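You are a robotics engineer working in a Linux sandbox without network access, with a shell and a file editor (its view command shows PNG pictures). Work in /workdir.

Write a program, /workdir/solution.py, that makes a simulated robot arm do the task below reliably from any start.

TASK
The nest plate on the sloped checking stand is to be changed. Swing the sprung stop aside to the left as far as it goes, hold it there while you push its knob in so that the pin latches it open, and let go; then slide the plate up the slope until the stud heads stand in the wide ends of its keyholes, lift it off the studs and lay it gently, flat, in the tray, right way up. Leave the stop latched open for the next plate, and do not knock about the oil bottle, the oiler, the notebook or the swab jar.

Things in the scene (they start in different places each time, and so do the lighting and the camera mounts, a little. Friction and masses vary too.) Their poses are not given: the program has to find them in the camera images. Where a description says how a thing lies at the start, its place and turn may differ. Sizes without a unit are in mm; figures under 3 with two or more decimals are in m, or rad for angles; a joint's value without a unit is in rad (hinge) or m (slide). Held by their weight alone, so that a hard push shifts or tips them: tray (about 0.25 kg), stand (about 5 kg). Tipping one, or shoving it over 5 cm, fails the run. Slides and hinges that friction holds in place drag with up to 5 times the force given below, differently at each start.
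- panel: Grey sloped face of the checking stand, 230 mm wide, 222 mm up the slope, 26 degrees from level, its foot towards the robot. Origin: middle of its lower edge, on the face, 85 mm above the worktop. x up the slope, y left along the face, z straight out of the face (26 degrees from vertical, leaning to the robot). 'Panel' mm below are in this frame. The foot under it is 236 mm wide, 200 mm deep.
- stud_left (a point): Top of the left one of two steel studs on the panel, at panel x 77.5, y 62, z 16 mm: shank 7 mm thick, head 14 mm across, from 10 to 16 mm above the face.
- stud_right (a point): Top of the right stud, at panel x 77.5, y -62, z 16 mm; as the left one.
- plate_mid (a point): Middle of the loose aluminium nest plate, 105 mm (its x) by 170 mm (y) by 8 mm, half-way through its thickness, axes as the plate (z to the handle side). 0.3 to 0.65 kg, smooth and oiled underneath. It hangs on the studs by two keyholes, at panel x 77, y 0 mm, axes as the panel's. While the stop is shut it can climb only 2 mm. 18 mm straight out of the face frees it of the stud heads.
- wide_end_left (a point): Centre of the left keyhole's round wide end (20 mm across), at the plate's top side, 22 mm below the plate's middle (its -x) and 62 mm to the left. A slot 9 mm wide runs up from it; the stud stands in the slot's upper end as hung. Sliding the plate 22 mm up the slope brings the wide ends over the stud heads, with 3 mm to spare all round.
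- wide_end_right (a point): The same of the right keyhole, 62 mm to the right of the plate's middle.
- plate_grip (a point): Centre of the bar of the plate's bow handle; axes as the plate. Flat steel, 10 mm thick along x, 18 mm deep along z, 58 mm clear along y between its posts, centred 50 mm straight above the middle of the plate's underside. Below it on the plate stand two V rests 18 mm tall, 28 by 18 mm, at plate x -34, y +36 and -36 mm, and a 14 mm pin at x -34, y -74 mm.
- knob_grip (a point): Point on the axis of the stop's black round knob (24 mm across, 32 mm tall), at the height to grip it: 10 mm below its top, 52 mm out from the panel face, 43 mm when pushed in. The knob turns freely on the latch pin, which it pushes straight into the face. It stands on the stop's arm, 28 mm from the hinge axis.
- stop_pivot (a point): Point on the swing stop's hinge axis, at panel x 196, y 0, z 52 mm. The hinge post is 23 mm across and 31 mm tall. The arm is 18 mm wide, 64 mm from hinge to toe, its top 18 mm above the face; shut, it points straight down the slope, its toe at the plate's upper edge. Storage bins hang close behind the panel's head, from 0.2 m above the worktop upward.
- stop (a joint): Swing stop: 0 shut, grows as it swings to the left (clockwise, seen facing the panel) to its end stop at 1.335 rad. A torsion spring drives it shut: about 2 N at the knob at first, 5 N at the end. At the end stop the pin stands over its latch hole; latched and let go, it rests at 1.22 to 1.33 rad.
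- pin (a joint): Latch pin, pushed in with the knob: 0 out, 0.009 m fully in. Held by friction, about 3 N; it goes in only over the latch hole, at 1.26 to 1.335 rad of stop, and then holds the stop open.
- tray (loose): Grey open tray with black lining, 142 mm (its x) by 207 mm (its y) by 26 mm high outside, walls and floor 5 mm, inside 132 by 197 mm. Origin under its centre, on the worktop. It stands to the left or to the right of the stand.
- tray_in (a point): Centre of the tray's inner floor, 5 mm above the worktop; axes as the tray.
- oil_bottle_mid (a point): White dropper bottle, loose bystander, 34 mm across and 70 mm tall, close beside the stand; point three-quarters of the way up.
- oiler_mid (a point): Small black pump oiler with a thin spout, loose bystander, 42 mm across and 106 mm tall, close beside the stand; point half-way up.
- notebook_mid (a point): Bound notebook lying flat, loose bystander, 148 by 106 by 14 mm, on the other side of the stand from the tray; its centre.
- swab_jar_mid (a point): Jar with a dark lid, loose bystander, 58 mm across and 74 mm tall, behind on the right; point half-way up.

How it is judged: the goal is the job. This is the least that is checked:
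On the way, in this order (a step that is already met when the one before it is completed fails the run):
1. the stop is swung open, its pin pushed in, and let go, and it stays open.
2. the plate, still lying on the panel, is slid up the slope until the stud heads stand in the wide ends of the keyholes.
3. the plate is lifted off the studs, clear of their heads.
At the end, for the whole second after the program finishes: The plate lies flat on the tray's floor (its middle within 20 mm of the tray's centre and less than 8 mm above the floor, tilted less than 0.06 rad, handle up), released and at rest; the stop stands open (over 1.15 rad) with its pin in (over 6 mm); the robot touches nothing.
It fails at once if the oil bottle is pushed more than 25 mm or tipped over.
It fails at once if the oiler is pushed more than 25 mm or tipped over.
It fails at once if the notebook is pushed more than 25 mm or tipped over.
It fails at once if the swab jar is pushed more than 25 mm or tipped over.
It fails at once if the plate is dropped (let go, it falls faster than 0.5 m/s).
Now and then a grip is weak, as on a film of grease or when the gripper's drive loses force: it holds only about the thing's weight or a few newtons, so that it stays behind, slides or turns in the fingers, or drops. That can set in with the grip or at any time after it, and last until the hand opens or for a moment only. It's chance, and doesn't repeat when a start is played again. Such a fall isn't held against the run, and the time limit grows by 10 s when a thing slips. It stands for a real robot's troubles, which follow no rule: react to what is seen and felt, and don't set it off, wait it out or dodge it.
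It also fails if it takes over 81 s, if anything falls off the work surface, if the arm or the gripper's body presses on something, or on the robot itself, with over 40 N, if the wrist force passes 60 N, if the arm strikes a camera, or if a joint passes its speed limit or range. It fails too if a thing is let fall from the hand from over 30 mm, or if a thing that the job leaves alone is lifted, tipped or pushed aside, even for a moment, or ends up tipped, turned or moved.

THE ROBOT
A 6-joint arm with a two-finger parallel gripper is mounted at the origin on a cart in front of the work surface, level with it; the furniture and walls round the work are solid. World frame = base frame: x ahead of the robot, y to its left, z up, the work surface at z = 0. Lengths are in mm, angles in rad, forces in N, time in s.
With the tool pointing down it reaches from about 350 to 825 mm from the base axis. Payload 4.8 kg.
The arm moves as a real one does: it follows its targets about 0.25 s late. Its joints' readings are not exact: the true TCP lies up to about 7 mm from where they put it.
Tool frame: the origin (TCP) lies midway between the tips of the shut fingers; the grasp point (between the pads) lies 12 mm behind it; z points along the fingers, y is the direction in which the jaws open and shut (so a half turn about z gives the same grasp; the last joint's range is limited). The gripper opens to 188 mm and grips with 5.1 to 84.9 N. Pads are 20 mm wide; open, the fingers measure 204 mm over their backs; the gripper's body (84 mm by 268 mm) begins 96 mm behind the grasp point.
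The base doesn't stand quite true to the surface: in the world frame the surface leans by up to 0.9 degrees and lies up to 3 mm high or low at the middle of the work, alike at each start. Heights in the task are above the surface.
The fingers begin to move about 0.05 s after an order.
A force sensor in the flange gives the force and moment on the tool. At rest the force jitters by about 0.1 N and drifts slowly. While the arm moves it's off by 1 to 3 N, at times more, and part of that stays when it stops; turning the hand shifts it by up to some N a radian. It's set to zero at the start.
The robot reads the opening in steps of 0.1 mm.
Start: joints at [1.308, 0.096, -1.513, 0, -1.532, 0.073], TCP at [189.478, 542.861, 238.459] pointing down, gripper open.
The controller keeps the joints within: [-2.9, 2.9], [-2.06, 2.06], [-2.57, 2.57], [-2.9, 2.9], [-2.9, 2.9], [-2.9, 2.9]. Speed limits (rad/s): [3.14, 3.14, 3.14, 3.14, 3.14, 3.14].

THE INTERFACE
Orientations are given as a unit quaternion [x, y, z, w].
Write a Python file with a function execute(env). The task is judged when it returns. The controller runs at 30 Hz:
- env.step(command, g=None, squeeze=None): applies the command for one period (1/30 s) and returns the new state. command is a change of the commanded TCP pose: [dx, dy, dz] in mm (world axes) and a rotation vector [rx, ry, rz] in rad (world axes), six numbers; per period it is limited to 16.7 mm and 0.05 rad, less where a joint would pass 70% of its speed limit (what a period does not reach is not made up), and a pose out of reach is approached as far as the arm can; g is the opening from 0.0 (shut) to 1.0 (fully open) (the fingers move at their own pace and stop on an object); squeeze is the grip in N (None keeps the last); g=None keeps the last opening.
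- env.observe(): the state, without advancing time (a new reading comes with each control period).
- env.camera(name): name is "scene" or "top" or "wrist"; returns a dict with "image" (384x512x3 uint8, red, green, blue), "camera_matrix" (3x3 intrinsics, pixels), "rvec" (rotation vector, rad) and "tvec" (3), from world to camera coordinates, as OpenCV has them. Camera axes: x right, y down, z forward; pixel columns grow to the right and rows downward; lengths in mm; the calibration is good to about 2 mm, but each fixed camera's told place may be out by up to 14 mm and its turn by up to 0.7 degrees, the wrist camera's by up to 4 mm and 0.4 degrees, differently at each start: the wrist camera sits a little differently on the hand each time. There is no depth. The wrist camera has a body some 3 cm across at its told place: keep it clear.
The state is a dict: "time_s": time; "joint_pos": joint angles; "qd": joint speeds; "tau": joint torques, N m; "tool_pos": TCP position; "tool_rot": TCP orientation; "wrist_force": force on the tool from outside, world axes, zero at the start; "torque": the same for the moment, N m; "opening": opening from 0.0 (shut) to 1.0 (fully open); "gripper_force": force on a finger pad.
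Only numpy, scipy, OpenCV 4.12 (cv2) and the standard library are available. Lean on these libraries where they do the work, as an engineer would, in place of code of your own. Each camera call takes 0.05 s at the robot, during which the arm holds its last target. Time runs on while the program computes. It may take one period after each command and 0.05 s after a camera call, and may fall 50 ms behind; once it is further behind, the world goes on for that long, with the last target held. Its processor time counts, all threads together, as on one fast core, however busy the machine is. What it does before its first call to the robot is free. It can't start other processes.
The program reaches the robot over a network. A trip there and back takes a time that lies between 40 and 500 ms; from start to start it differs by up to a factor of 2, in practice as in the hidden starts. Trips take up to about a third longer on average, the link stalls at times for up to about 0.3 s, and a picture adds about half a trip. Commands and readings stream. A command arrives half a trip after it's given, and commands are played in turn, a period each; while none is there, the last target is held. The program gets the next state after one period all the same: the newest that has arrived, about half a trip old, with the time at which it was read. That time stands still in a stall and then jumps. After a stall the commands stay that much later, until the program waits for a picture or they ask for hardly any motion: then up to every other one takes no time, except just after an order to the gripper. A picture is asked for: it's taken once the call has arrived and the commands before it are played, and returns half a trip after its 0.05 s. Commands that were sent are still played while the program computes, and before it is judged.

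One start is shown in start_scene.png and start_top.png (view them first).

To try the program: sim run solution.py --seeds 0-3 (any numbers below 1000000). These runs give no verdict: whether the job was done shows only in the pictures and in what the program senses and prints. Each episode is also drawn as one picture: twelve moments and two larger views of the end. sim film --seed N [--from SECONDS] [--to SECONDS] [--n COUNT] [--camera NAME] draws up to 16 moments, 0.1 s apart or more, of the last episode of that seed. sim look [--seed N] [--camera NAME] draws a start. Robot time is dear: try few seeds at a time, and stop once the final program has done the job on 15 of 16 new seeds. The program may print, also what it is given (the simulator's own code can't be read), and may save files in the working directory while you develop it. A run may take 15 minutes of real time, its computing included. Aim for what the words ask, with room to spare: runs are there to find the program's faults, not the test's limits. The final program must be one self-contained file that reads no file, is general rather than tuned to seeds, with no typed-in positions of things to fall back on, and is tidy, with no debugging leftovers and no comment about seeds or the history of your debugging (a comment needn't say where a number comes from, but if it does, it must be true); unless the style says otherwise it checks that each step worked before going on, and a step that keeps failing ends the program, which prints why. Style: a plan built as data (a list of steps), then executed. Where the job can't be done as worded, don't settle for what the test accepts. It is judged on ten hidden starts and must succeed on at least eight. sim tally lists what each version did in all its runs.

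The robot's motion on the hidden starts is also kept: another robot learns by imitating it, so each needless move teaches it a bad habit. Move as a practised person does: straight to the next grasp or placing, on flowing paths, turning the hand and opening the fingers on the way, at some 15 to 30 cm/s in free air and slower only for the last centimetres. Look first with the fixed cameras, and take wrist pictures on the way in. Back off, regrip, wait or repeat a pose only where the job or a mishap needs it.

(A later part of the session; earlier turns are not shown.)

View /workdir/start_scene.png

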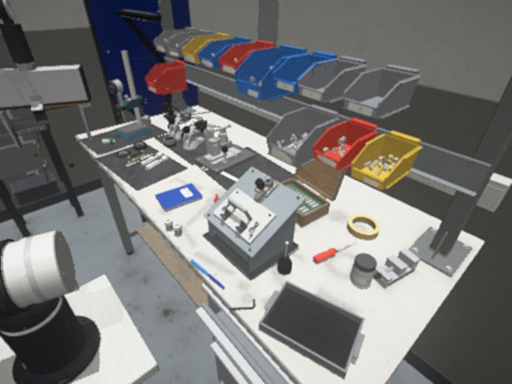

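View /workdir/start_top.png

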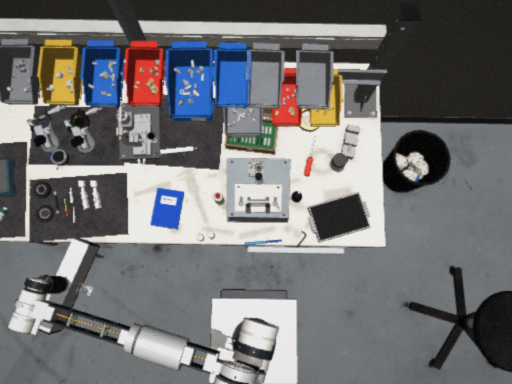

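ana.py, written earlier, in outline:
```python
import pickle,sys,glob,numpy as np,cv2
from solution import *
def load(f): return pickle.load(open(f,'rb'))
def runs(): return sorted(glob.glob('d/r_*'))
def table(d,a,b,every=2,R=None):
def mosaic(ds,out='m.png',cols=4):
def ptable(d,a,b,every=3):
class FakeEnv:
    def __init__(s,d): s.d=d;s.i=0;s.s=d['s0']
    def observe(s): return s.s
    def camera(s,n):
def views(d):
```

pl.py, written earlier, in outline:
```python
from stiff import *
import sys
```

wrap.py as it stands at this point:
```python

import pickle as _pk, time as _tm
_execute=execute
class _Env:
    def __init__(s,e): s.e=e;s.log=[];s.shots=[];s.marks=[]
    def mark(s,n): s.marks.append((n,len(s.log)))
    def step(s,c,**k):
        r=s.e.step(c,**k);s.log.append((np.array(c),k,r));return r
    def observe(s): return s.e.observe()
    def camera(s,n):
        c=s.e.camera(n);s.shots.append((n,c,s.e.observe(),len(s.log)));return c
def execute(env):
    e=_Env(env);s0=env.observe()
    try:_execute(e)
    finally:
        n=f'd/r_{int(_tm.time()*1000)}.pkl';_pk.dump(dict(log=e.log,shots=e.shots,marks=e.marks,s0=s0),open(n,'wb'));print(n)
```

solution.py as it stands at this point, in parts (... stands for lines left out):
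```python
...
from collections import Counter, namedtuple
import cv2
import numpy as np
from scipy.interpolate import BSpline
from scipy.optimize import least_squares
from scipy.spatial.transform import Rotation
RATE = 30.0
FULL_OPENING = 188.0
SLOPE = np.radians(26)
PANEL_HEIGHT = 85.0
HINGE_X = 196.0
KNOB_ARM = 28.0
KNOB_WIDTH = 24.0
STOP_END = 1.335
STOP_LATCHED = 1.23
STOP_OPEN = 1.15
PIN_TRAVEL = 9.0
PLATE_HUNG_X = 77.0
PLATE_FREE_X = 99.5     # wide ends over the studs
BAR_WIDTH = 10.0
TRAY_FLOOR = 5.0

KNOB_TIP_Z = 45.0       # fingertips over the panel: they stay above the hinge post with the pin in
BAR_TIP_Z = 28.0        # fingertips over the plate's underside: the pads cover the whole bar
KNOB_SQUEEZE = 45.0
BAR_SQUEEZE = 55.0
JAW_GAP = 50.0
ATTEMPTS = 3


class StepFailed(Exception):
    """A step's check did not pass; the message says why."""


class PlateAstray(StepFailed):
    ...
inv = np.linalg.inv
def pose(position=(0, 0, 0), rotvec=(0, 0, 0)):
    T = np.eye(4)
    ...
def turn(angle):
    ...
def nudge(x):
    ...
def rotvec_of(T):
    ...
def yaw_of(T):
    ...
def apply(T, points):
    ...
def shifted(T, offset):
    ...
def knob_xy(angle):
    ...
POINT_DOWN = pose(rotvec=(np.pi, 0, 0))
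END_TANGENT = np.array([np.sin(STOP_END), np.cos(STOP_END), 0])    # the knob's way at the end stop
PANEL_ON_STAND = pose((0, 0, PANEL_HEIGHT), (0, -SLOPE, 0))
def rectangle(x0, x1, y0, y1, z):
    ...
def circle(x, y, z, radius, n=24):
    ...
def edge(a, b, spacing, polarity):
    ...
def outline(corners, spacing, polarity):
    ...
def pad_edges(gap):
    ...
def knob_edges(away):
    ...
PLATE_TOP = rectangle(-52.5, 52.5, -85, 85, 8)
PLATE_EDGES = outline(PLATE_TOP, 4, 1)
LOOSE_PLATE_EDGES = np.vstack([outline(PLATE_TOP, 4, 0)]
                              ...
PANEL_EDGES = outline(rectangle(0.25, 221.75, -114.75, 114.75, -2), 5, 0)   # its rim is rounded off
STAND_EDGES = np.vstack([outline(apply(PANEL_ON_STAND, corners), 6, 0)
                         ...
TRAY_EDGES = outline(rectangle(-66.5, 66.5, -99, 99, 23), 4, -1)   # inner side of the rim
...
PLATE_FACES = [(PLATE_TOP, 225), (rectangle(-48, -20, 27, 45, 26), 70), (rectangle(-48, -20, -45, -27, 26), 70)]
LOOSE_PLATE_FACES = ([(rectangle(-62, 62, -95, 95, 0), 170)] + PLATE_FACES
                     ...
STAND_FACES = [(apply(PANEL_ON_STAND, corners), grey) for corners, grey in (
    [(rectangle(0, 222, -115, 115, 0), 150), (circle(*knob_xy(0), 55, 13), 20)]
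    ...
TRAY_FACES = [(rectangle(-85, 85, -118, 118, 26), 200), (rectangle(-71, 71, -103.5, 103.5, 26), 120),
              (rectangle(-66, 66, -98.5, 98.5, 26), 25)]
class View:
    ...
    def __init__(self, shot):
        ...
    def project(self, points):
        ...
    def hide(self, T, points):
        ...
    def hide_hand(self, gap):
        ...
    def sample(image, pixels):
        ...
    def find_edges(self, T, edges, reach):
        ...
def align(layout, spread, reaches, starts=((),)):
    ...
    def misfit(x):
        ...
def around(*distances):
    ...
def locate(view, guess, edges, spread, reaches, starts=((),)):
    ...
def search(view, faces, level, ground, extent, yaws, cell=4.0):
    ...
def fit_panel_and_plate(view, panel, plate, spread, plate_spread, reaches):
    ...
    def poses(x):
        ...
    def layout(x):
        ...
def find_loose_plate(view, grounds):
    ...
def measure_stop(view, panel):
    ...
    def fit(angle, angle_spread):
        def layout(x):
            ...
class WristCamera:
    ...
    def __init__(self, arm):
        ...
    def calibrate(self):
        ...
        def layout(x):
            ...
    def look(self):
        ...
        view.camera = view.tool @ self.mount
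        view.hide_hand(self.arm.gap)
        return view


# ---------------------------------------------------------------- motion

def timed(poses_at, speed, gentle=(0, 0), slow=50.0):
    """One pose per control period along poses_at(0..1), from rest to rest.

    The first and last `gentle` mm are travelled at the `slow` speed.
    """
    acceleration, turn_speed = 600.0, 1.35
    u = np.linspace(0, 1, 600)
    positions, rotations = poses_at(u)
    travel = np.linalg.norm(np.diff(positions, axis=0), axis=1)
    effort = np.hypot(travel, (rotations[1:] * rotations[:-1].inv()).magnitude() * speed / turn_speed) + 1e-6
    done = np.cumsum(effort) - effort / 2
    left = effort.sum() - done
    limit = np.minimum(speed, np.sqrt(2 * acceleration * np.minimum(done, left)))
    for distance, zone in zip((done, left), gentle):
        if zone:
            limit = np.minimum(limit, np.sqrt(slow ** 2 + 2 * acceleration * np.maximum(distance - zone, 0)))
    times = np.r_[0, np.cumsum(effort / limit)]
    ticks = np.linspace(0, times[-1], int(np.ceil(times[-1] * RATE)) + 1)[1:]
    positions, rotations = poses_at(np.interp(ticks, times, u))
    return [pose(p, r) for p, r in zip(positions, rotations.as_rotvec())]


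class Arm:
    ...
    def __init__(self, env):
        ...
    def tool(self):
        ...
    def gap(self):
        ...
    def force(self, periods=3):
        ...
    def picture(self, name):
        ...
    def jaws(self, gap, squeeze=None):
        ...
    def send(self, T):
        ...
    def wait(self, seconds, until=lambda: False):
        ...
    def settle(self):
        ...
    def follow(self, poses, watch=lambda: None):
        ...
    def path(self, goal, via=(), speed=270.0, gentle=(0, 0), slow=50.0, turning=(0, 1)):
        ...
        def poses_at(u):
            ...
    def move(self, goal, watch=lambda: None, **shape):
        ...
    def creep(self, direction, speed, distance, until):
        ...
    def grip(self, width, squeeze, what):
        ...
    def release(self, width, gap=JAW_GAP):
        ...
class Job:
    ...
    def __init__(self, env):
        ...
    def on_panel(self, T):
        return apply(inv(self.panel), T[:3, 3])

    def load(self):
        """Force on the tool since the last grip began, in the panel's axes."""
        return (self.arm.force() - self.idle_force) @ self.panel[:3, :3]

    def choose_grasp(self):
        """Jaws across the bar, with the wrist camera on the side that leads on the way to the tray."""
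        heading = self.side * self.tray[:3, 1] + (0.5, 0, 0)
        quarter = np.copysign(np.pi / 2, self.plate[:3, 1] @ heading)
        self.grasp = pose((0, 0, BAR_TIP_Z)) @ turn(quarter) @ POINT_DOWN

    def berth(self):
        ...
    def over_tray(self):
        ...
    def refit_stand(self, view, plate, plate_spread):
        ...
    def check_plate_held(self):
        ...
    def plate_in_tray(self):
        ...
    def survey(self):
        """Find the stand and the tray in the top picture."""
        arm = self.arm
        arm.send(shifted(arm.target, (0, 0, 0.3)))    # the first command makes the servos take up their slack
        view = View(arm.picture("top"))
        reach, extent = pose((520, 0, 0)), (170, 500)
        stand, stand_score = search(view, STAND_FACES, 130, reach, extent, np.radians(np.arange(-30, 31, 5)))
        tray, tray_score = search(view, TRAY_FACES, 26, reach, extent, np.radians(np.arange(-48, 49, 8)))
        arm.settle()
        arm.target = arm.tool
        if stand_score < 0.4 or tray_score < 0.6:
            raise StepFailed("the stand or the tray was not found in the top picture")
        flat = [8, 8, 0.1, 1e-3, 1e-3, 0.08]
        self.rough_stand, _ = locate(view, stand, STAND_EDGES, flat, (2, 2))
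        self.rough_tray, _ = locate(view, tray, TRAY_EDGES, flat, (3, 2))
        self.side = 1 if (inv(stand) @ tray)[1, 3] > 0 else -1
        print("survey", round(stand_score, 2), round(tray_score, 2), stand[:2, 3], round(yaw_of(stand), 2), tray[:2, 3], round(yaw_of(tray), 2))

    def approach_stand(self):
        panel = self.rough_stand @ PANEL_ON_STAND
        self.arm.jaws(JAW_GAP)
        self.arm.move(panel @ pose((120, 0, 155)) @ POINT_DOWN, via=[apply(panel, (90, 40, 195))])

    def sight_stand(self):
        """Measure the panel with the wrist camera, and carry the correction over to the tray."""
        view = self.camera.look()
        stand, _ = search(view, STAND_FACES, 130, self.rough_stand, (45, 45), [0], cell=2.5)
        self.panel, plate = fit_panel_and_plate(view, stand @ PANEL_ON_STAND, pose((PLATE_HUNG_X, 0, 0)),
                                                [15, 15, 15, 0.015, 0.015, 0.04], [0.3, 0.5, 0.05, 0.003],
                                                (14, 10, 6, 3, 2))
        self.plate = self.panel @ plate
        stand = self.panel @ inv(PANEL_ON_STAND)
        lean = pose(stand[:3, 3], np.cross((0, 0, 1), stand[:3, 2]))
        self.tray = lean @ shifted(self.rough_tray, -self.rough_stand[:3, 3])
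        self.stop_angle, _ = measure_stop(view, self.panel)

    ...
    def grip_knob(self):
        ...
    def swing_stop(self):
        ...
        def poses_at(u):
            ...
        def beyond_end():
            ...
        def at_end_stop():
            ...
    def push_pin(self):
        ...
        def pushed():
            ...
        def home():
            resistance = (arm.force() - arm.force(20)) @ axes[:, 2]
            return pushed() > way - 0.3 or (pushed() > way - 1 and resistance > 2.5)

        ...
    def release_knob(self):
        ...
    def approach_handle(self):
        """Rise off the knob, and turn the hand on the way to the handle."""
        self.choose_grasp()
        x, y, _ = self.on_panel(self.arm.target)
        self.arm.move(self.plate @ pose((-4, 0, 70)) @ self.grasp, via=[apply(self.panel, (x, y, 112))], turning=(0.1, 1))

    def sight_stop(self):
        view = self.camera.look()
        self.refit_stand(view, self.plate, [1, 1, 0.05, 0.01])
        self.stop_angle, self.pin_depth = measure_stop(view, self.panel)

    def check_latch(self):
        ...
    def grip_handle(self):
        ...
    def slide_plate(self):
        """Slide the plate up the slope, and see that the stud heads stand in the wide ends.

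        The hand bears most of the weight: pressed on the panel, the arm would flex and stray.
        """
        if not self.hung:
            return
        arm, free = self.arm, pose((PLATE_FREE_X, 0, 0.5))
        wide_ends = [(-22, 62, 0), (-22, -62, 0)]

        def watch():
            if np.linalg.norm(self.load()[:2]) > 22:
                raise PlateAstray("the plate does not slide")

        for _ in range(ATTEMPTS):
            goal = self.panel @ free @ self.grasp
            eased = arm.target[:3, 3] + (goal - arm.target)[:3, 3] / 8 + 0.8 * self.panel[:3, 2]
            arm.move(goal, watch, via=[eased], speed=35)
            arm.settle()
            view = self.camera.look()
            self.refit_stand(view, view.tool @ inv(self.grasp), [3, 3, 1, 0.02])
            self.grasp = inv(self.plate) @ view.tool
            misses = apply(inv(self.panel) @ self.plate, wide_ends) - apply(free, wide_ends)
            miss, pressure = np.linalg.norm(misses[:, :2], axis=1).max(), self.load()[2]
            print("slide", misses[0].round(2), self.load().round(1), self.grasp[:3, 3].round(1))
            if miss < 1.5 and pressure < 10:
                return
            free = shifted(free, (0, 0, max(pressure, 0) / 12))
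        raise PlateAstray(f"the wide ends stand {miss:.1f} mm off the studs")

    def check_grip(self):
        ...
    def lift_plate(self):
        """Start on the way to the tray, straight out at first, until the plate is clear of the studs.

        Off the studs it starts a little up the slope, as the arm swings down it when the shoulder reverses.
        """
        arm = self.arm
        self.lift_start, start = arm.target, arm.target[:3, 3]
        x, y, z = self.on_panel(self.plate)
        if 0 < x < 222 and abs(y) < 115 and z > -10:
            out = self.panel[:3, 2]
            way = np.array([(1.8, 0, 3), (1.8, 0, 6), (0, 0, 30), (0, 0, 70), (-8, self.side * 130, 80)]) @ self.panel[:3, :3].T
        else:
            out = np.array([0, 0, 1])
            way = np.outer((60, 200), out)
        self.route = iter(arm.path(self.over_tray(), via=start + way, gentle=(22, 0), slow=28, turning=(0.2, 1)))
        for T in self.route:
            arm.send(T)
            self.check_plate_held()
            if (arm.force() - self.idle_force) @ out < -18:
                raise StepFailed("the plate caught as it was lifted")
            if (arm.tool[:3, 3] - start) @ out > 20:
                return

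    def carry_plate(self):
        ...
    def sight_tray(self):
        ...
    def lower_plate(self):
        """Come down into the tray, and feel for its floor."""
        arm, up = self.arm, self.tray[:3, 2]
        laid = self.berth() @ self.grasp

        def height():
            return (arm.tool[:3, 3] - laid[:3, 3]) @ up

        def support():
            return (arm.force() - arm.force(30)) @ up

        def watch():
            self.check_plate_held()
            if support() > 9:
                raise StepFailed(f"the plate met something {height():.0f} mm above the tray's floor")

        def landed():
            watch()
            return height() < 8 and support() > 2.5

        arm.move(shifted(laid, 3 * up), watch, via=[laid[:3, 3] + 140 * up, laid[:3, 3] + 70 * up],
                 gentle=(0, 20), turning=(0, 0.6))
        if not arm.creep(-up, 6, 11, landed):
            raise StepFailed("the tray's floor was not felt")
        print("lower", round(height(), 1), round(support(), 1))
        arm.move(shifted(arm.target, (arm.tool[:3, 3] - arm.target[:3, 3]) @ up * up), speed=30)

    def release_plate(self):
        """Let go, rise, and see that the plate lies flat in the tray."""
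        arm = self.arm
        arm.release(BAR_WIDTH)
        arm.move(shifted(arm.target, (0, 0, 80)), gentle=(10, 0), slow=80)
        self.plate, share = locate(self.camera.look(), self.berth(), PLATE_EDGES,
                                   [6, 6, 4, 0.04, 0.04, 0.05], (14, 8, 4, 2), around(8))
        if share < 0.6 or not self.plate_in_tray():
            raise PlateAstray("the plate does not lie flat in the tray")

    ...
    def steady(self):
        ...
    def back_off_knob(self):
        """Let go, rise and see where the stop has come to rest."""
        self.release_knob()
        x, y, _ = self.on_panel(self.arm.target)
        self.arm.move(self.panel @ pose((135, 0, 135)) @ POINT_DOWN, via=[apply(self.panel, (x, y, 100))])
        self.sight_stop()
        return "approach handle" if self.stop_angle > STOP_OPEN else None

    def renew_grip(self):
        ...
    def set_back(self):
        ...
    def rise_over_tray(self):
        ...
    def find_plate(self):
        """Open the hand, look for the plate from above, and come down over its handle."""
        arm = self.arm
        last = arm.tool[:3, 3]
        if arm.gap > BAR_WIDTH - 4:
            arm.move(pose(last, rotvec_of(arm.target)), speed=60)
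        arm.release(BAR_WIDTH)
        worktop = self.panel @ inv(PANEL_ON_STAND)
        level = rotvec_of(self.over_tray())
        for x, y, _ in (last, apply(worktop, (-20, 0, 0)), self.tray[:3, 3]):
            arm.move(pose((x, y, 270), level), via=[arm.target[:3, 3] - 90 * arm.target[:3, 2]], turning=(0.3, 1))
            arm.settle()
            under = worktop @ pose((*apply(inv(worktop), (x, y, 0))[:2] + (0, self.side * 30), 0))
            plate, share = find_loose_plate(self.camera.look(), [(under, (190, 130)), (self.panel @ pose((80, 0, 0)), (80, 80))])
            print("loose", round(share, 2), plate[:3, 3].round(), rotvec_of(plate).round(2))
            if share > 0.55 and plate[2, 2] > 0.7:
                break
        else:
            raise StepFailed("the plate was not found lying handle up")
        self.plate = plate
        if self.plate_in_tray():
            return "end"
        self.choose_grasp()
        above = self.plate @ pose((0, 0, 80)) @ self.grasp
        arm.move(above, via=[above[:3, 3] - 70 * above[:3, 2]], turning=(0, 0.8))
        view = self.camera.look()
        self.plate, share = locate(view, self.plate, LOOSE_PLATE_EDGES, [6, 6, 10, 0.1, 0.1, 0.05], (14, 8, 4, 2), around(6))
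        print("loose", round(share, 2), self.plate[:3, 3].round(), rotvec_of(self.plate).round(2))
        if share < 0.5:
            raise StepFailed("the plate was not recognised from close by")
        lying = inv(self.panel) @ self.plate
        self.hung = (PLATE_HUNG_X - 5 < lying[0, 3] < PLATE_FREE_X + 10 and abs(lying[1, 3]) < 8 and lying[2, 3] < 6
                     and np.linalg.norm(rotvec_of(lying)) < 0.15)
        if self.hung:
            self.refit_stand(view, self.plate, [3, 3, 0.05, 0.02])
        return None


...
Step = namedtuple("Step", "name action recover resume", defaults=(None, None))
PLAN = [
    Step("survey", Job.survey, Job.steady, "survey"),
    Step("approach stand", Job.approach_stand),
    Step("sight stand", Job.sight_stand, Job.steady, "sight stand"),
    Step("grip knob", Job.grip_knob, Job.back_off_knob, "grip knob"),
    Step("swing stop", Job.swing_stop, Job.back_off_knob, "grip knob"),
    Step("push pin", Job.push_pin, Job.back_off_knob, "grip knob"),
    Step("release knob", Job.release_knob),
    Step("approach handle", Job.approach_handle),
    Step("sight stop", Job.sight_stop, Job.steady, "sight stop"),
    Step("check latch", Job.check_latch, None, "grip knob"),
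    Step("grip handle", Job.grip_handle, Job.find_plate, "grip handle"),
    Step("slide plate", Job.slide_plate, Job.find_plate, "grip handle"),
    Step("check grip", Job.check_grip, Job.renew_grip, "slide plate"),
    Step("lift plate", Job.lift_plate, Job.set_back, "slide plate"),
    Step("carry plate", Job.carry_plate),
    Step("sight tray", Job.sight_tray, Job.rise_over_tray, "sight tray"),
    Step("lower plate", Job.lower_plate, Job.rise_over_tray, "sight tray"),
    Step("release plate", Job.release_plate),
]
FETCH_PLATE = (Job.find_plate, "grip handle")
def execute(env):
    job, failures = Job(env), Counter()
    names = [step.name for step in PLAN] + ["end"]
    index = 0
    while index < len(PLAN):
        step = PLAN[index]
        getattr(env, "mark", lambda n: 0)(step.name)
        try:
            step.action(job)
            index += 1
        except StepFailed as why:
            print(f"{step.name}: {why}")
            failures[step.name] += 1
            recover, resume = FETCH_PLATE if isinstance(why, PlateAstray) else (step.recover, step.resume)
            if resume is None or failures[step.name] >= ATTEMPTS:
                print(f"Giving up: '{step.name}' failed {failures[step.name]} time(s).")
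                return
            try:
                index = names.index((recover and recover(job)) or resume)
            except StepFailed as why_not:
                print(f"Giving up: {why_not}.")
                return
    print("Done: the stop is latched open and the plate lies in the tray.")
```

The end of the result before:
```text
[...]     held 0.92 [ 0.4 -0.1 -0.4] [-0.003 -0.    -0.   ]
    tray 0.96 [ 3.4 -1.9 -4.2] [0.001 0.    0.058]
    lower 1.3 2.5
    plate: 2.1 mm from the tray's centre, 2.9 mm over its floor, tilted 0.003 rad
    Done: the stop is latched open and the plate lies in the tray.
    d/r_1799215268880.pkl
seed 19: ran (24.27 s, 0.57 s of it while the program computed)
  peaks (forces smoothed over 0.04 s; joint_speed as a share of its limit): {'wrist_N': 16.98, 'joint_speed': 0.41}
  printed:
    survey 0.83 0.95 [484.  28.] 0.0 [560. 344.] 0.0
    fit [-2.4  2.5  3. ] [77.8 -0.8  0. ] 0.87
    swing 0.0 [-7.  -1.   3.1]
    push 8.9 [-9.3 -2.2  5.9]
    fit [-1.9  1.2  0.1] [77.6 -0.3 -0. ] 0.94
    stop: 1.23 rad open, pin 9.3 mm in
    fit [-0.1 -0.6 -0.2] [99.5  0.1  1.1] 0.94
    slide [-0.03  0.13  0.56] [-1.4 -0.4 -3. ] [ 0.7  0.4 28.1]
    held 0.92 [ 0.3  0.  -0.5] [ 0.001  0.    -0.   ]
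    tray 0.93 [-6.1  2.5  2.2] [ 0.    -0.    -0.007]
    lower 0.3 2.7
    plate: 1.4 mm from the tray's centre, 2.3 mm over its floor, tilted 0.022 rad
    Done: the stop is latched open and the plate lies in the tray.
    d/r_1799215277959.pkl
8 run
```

```bash
cd /workdir; cat > t6.py <<'E'
from ana import *
import io,contextlib
ims=[]
for f in runs():
  d=load(f);m={}
  for n,i in d['marks']: m.setdefault(n,i)
  with contextlib.redirect_stdout(io.StringIO()):
    j,top,V=views(d);st,_=search(top,STAND_FACES,130,pose((520,0,0)),(170,500),np.radians(np.arange(-30,31,5)));st,_=search(V[0],STAND_FACES,130,st,(45,45),[0],2.5)
    P0,pl0=fit_panel_and_plate(V[0],st@PANEL_ON_STAND,pose((77,0,0)),[15,15,15,.015,.015,.04],[.3,.5,.05,.003],(14,10,6,3,2))
    P1,pl=fit_panel_and_plate(V[1],P0,pl0,[4,4,4,.003,.003,.006],[1,1,.05,.01],(8,5,3,2))
    k=max(i for i,s in enumerate([s for s in d['shots'] if s[0]=='wrist'][1:]) if s[3]<=m['lift plate']);v=V[k]
    P,pl=fit_panel_and_plate(v,P1,pose((99.5,0,0)),[4,4,4,.003,.003,.006],[3,3,1,.02],(8,5,3,2))
  G=inv(P@pl)@v.tool
  T=np.array([inv(P)@pose(s['tool_pos'],Rotation.from_quat(s['tool_rot']).as_rotvec())@inv(G) for _,_,s in d['log'][m['lift plate']:m['carry plate']+3]])
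  W=np.array([apply(t,(-22,0,0))-(77.5,0,0) for t in T]);z=np.maximum.accumulate(W[:,2])
  Fz=np.array([s['wrist_force'] for _,_,s in d['log'][m['lift plate']:m['carry plate']+3]])@P[:3,2]
  print(f[-8:],'x',np.interp([0,2,3,5,8,12,16],z,W[:,0]).round(1),'y',np.interp([0,2,3,5,8,12,16],z,W[:,1]).round(1),'dF',round(Fz.min()-Fz[-1],1),[(Q@inv(PANEL_ON_STAND))[:2,2]*1e3 for Q in(P0,P1,P)])
  ims.append(draw(V[0],[(P0,PANEL_EDGES),(P0@pl0,PLATE_EDGES)],3)[30:900,280:1240])
cv2.imwrite('m.png',np.vstack([np.hstack([ims[3],ims[6]]),np.hstack([ims[7],ims[0]])]))
E
python3 t6.py
```

View /workdir/m.png

```text
6267.pkl x [0.4 1.2 0.9 0.7 1.5 1.9 1.9] y [ 0.2  0.1 -0.1 -0.3 -0.6 -1.1 -1.1] dF 0.0 [array([15.7 , -1.57]), array([16.17, -3.32]), array([16.36, -5.13])]
8181.pkl x [0.9 1.3 1.3 0.7 1.5 1.9 1.9] y [-0.1 -0.1 -0.2 -0.2 -0.3 -0.5 -0.8] dF -0.9 [array([11.61,  0.83]), array([11.74, -1.48]), array([11.98, -3.73])]
2489.pkl x [ 1.1 -0.4  0.2  1.3  2.   2.2  2.1] y [-1.  -0.8 -0.8 -0.8 -0.6 -0.6 -0.7] dF 0.0 [array([ 8.44, -0.53]), array([ 8.85, -2.11]), array([ 9.36, -4.51])]
0777.pkl x [-0.6  1.6  1.2  0.2  0.7  0.7  0.6] y [0.5 0.5 0.5 0.2 0.1 0.  0. ] dF -0.5 [array([11.5 , -3.21]), array([10.48, -5.96]), array([11.26, -6.75])]
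3704.pkl x [0.3 2.2 1.3 0.9 1.5 1.7 1.5] y [ 1.   1.4  1.   0.5  0.2 -0.5 -0.2] dF -0.2 [array([10.86, -1.05]), array([11.06, -6.  ]), array([11.15, -6.63])]
4923.pkl x [1.  3.  2.1 1.7 2.1 2.3 2.2] y [-0.5 -0.5 -0.4 -0.3 -0.2 -0.1 -0.1] dF -1.3 [array([10.99,  1.32]), array([11.45, -2.96]), array([11.99, -5.37])]
8880.pkl x [0.5 2.1 2.6 1.3 1.9 2.1 1.9] y [ 0.5  0.9  0.9  0.1 -0.4 -1.1 -0.5] dF -0.3 [array([ 7.2, -1.3]), array([ 6.53, -3.73]), array([ 7.05, -5.  ])]
7959.pkl x [ 0.   0.3  0.2 -0.2  0.6  1.   1. ] y [ 0.2  0.1 -0.1 -0.  -0.2 -0.4 -0.7] dF -0.1 [array([6.32, 8.02]), array([ 5.28, -1.48]), array([ 5.84, -4.72])]
```

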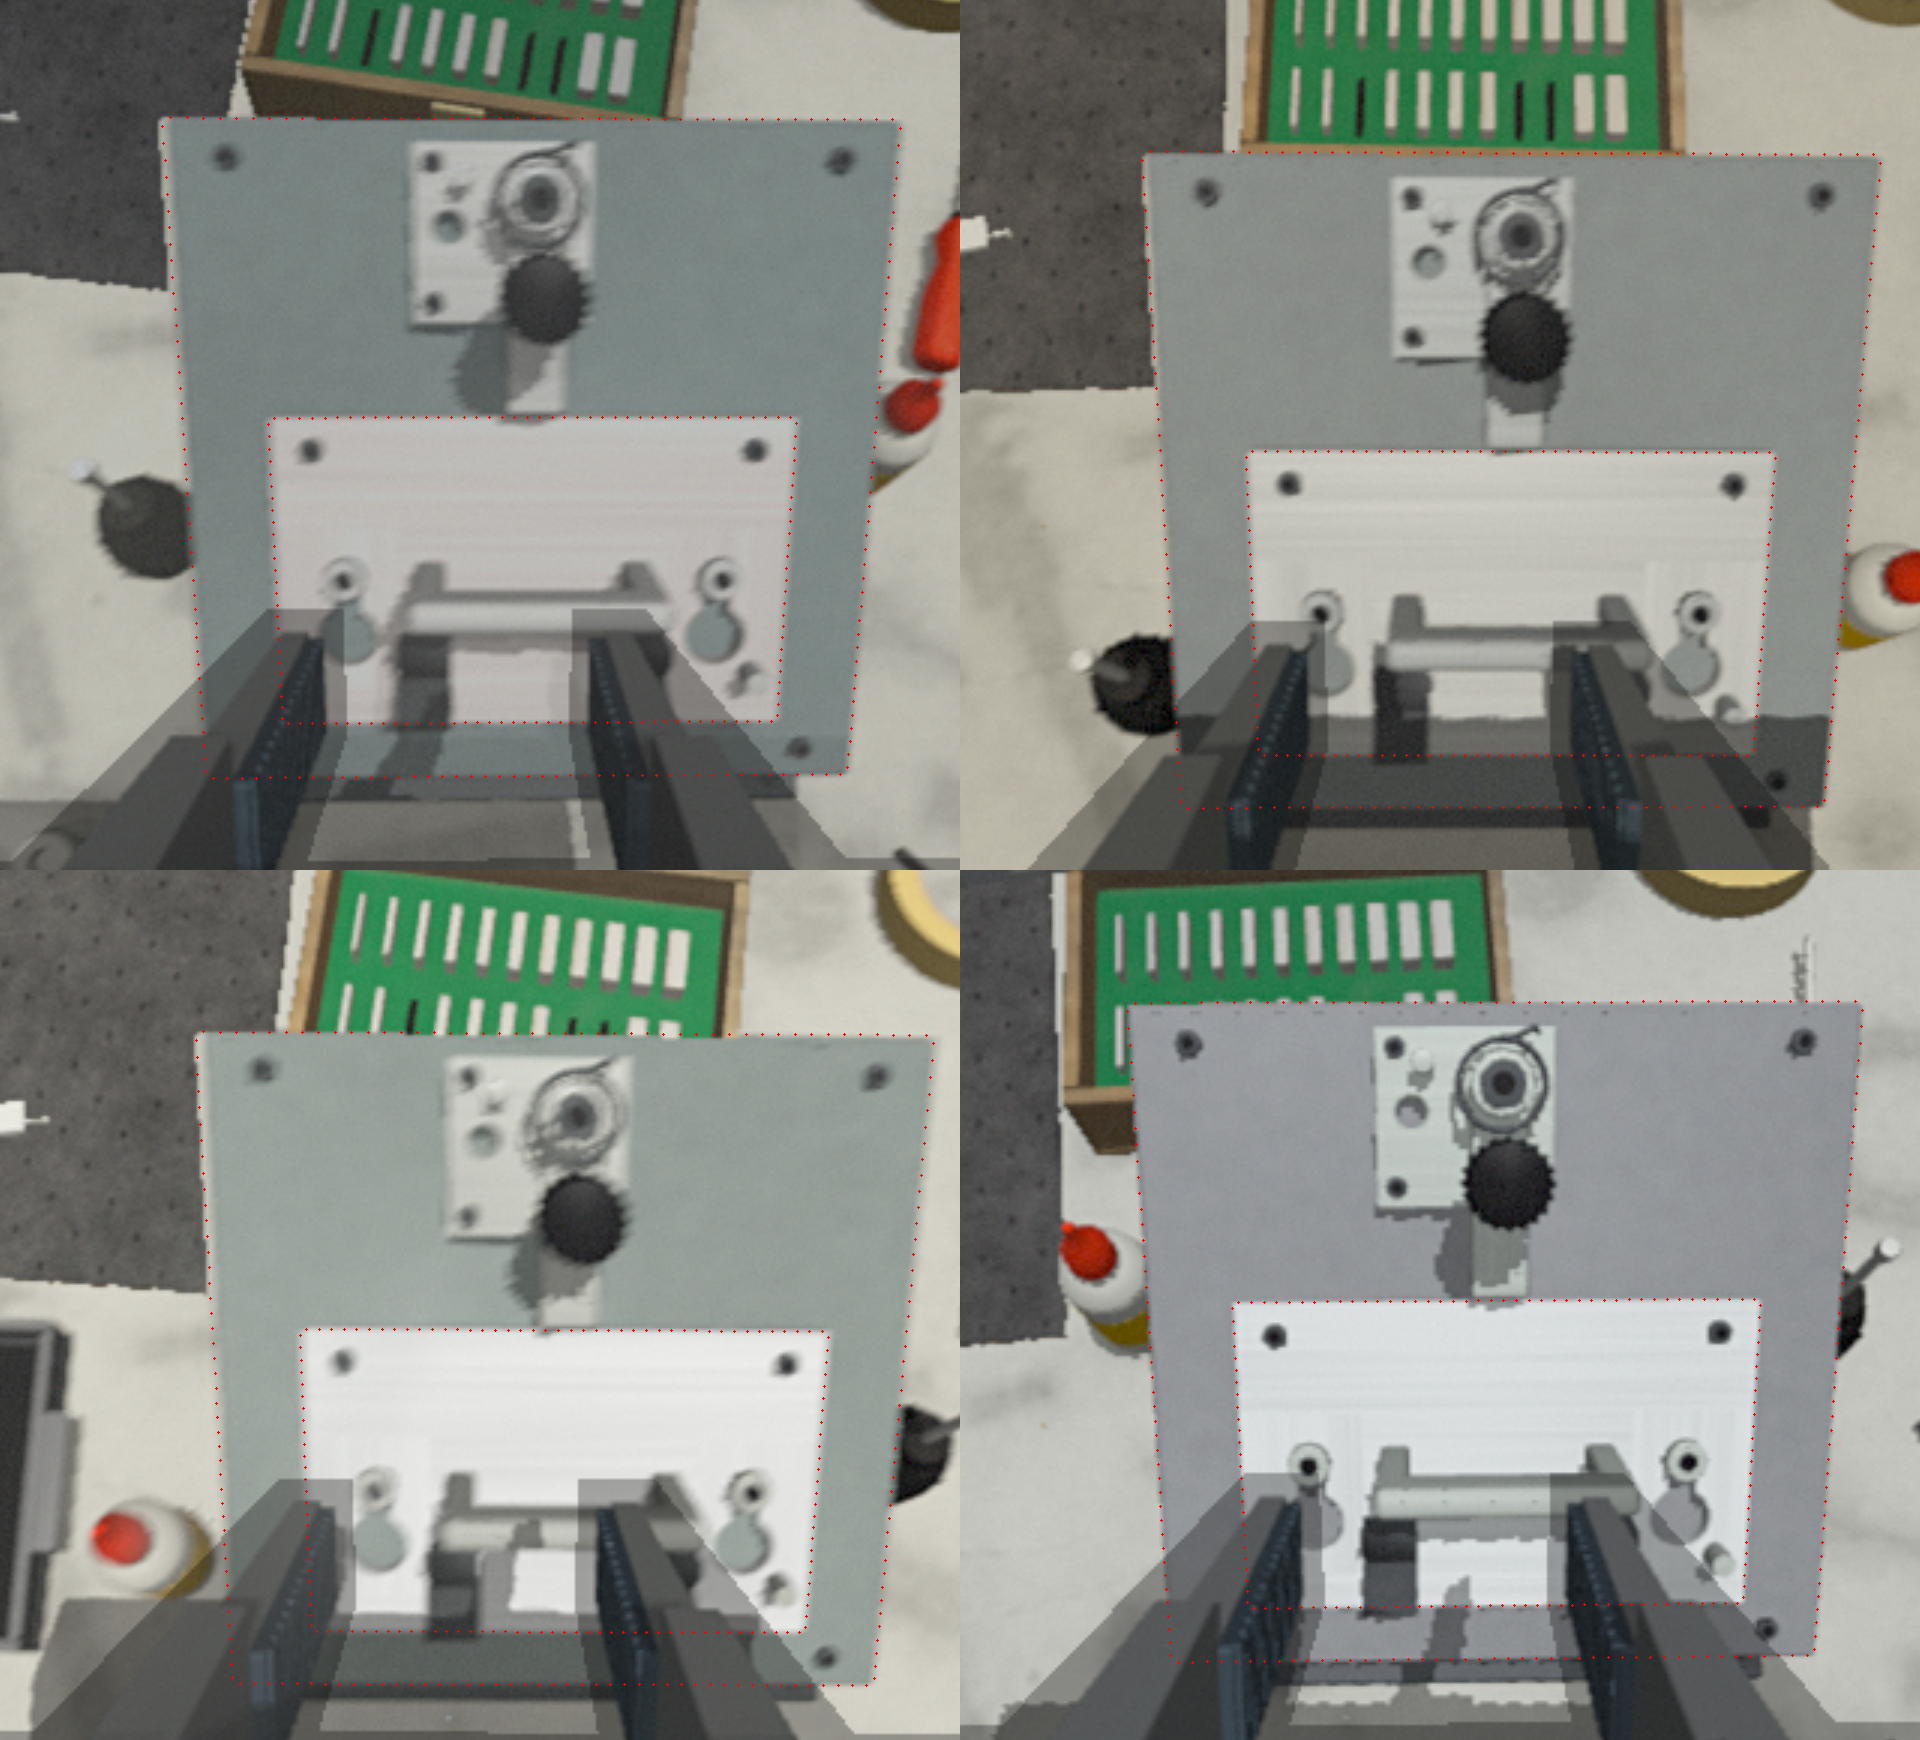

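```bash
cd /workdir; python3 - <<'E'
exec(open('ed.py').read())
import re
s=re.sub(r'\n +print\("(fit|survey|swing|push|slide|held|tray|lower|loose)",.*','',s)
rep('''        getattr(env, "mark", lambda n: 0)(step.name)\n''','')
rep("ATTEMPTS = 3","PICTURE_RUN_IN = 14.0   # travelled slowly before a wrist picture, which would be blurred otherwise\nATTEMPTS = 4")
rep("PLATE_FREE_X = 99.5     # wide ends over the studs","PLATE_FREE_X = 99.5     # the wide ends are over the studs")
rep("""        view = View(arm.picture("top"))
""","""        view = View(arm.picture("top"))
        settled = arm.state["time_s"] + 0.75
""")
rep("""        arm.settle()
        arm.target = arm.tool
""","""        arm.wait(1.5, lambda: arm.state["time_s"] > settled)
        arm.target = arm.tool
""")
rep("via=[apply(panel, (90, 40, 195))])","via=[apply(panel, (95, 20, 200))],\n                      gentle=(0, PICTURE_RUN_IN))")
rep('''        """Measure the panel with the wrist camera, and carry the correction over to the tray."""''','''        """Measure the panel, the plate and the stop with the wrist camera."""''')
rep("""        stand = self.panel @ inv(PANEL_ON_STAND)
        lean = pose(stand[:3, 3], np.cross((0, 0, 1), stand[:3, 2]))
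        self.tray = lean @ shifted(self.rough_tray, -self.rough_stand[:3, 3])
        self.stop_angle, _""","""        self.place_tray()
        self.stop_angle, _""")
rep('''    def choose_grasp(self):''','''    def place_tray(self):
        """Correct the tray's pose from the top picture by what the wrist camera has shown of the stand."""
        stand = self.panel @ inv(PANEL_ON_STAND)
        lean = pose(stand[:3, 3], np.cross((0, 0, 1), stand[:3, 2]))
        self.tray = lean @ shifted(self.rough_tray, -self.rough_stand[:3, 3])

    def choose_grasp(self):''')
rep("""[1, 1, 0.05, 0.01])
""","""[1, 1, 0.05, 0.01])
        self.place_tray()
""")
rep("""via=[apply(self.panel, (x, y, 112))], turning=(0.1, 1))""","""via=[apply(self.panel, (x, y, 112))],
                      gentle=(0, PICTURE_RUN_IN), turning=(0.1, 1))""")
rep("""            return pushed() > way - 0.3 or (pushed() > way - 1 and resistance > 2.5)""",
"""            left = way - pushed()
            return left < 0.3 or (left < 1 and resistance > 2.5) or (left < 2.5 and self.load()[2] > 20)""")
rep("if miss < 1.5 and pressure < 10:","if miss < 1.8 and pressure < 10:")
rep("goal = self.panel @ free @ self.grasp","goal = self.panel @ free @ pose((-0.3, 0, 0)) @ self.grasp") if 0 else None
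rep("[(1.8, 0, 3), (1.8, 0, 6), (0, 0, 30), (0, 0, 70), (-8, self.side * 130, 80)]) @ self.panel[:3, :3].T",
    "[(0.9, 0, 3), (0.7, 0, 6), (-0.8, 0, 24), (-1, 0, 75), (-8, self.side * 130, 80)])\n            way = way @ self.panel[:3, :3].T")
rep("via=start + way, gentle=(22, 0), slow=28, turning=(0.2, 1)))","via=start + way, gentle=(22, PICTURE_RUN_IN), slow=(28, 50),\n                                   turning=(0.2, 0.95)))")
rep("""            if (arm.tool[:3, 3] - start) @ out > 20:
                return""","""            risen = (arm.tool[:3, 3] - start) @ out
            if risen < 2:
                self.check_grip()
            elif risen > 20:
                return""")
rep("gentle=(0, 0), slow=50.0):\n    \"\"\"One","gentle=(0, 0), slow=50.0):\n    \"\"\"One")
rep("at the `slow` speed.","at the `slow` speed (one for both, or one for each).")
rep("""    for distance, zone in zip((done, left), gentle):
        if zone:
            limit = np.minimum(limit, np.sqrt(slow ** 2 +""","""    for distance, zone, pace in zip((done, left), gentle, np.broadcast_to(slow, 2)):
        if zone:
            limit = np.minimum(limit, np.sqrt(pace ** 2 +""")
rep("arm.creep(-up, 6, 11, landed)","arm.creep(-up, 6, 15, landed)")
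rep("""gentle=(10, 0), slow=80)
""","""gentle=(10, 0), slow=80)
        arm.wait(0.3)
""")
rep("arm.move(above, via=[above[:3, 3] - 70 * above[:3, 2]], turning=(0, 0.8))","arm.move(above, via=[above[:3, 3] - 70 * above[:3, 2]], gentle=(0, PICTURE_RUN_IN), turning=(0, 0.8))")
rep("""via=[apply(self.panel, (x, y, 100))])
        self.sight_stop()""","""via=[apply(self.panel, (x, y, 100))],
                      gentle=(0, PICTURE_RUN_IN))
        self.sight_stop()""")
save()
w=open('wrap.py').read().replace("    e=_Env(env);","    e=_Env(env);PLAN[:]=[p._replace(action=lambda j,p=p:(e.mark(p.name),p.action(j))) for p in PLAN];")
open('wrap.py','w').write(w)
w=open('wrapf.py').read().replace("    e=_Env(env);","    e=_Env(env);PLAN[:]=[p._replace(action=lambda j,p=p:(e.mark(p.name),p.action(j))) for p in PLAN];")
open('wrapf.py','w').write(w)
E
mv d/r_* old/; cat solution.py wrap.py > dev.py; sim run dev.py --seeds 15,19,20,21 | grep -v drawn; python3 t6.py; python3 -c "
from ana import *
for f in runs():
  d=load(f);L=d['log'];print([(n,round(L[min(i,len(L)-1)][2]['time_s'],1)) for n,i in d['marks']])
from pl import plot
d=load(runs()[0]);L=d['log'];t=np.array([s['time_s'] for _,_,s in L]);p=np.array([s['tool_pos'] for _,_,s in L]);k=np.r_[True,np.diff(t)>0];t=t[k];p=p[k]
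F=np.array([s['wrist_force'] for _,_,s in L])[k]
v=np.linalg.norm(p[4:]-p[:-4],axis=1)/(t[4:]-t[:-4]);M=[(n[:9],L[min(i,len(L)-1)][2]['time_s']) for n,i in d['marks']]
cv2.imwrite('a.png',np.vstack([plot([v],t[2:-2],'speed',1900,350,M),plot(list(F.T),t,'force',1900,300)]))"
```

View /workdir/a.png

```text
seed 15: ran (25.46 s, 0.35 s of it while the program computed)
  peaks (forces smoothed over 0.04 s; joint_speed as a share of its limit): {'wrist_N': 22.4, 'joint_speed': 0.39}
  printed:
    stop: 1.23 rad open, pin 10.3 mm in
    plate: 0.8 mm from the tray's centre, -0.0 mm over its floor, tilted 0.005 rad
    Done: the stop is latched open and the plate lies in the tray.
    d/r_1799215417584.pkl
seed 19: ran (25.6 s, 0.28 s of it while the program computed)
  peaks (forces smoothed over 0.04 s; joint_speed as a share of its limit): {'wrist_N': 16.71, 'joint_speed': 0.41}
  printed:
    stop: 1.23 rad open, pin 9.6 mm in
    plate: 1.1 mm from the tray's centre, -0.6 mm over its floor, tilted 0.010 rad
    Done: the stop is latched open and the plate lies in the tray.
    d/r_1799215415089.pkl
seed 20: ran (23.82 s, 0.32 s of it while the program computed)
  peaks (forces smoothed over 0.04 s; joint_speed as a share of its limit): {'wrist_N': 14.04, 'joint_speed': 0.43}
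  printed:
    stop: 1.23 rad open, pin 10.1 mm in
    plate: 0.4 mm from the tray's centre, -0.5 mm over its floor, tilted 0.008 rad
    Done: the stop is latched open and the plate lies in the tray.
    d/r_1799215412800.pkl
seed 21: ran (24.52 s, 0.36 s of it while the program computed)
  peaks (forces smoothed over 0.04 s; joint_speed as a share of its limit): {'wrist_N': 20.2, 'joint_speed': 0.43}
  printed:
    stop: 1.23 rad open, pin 9.2 mm in
    plate: 0.9 mm from the tray's centre, 0.1 mm over its floor, tilted 0.004 rad
    Done: the stop is latched open and the plate lies in the tray.
    d/r_1799215413993.pkl
4 run
2800.pkl x [0.2 0.7 0.3 0.5 0.7 0.6 0.5] y [-1.2 -1.3 -1.1 -1.  -0.8 -0.5 -0.1] dF -0.4 [array([16.47, -2.79]), array([16.28, -4.22]), array([16.13, -5.47])]
3993.pkl x [-0.3  0.5 -0.1  0.2  0.4  0.2 -0.1] y [ 0.3  0.4 -0.2 -0.8 -1.1 -0.7 -0.2] dF -0.8 [array([16.47,  7.25]), array([17.22,  2.23]), array([16.79, -1.14])]
5089.pkl x [-0.6 -1.3 -1.6 -1.2 -0.7 -0.6 -0.6] y [ 0.1 -0.1 -0.3 -0.4 -0.4 -0.5 -0.8] dF -0.3 [array([6.83, 2.57]), array([ 5.95, -5.64]), array([ 6.43, -7.5 ])]
7584.pkl x [-0.4  0.7  0.  -0.1  0.1 -0.1 -0.3] y [0.7 0.8 0.8 0.8 0.8 0.8 0.8] dF 0.0 [array([10.51, -2.84]), array([10.16, -7.24]), array([10.58, -8.56])]
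[('survey', 0.2), ('approach stand', 1.2), ('sight stand', 4.9), ('grip knob', 4.9), ('swing stop', 6.7), ('push pin', 8.3), ('release knob', 9.3), ('approach handle', 9.9), ('sight stop', 12.1), ('check latch', 12.1), ('grip handle', 12.1), ('slide plate', 13.7), ('check grip', 15.1), ('lift plate', 15.1), ('carry plate', 16.2), ('sight tray', 18.3), ('lower plate', 18.3), ('release plate', 21.0)]
[('survey', 0.2), ('approach stand', 1.2), ('sight stand', 4.7), ('grip knob', 4.7), ('swing stop', 6.5), ('push pin', 8.0), ('release knob', 9.3), ('approach handle', 10.0), ('sight stop', 12.3), ('check latch', 12.3), ('grip handle', 12.3), ('slide plate', 13.9), ('check grip', 15.3), ('lift plate', 15.3), ('carry plate', 16.4), ('sight tray', 18.9), ('lower plate', 18.9), ('release plate', 21.6)]
[('survey', 0.3), ('approach stand', 1.5), ('sight stand', 5.2), ('grip knob', 5.2), ('swing stop', 7.0), ('push pin', 8.8), ('release knob', 9.9), ('approach handle', 10.6), ('sight stop', 13.0), ('check latch', 13.0), ('grip handle', 13.0), ('slide plate', 14.7), ('check grip', 16.4), ('lift plate', 16.4), ('carry plate', 17.6), ('sight tray', 19.5), ('lower plate', 19.5), ('release plate', 22.5)]
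[('survey', 0.2), ('approach stand', 1.3), ('sight stand', 4.8), ('grip knob', 4.8), ('swing stop', 6.6), ('push pin', 8.4), ('release knob', 9.8), ('approach handle', 10.6), ('sight stop', 13.0), ('check latch', 13.0), ('grip handle', 13.0), ('slide plate', 14.7), ('check grip', 16.3), ('lift plate', 16.3), ('carry plate', 17.4), ('sight tray', 19.7), ('lower plate', 19.7), ('release plate', 22.5)]
Traceback (most recent call last):
  File "/workdir/t6.py", line 19, in <module>
    cv2.imwrite('m.png',np.vstack([np.hstack([ims[3],ims[6]]),np.hstack([ims[7],ims[0]])]))
                                                     ~~~^^^
IndexError: list index out of range
```

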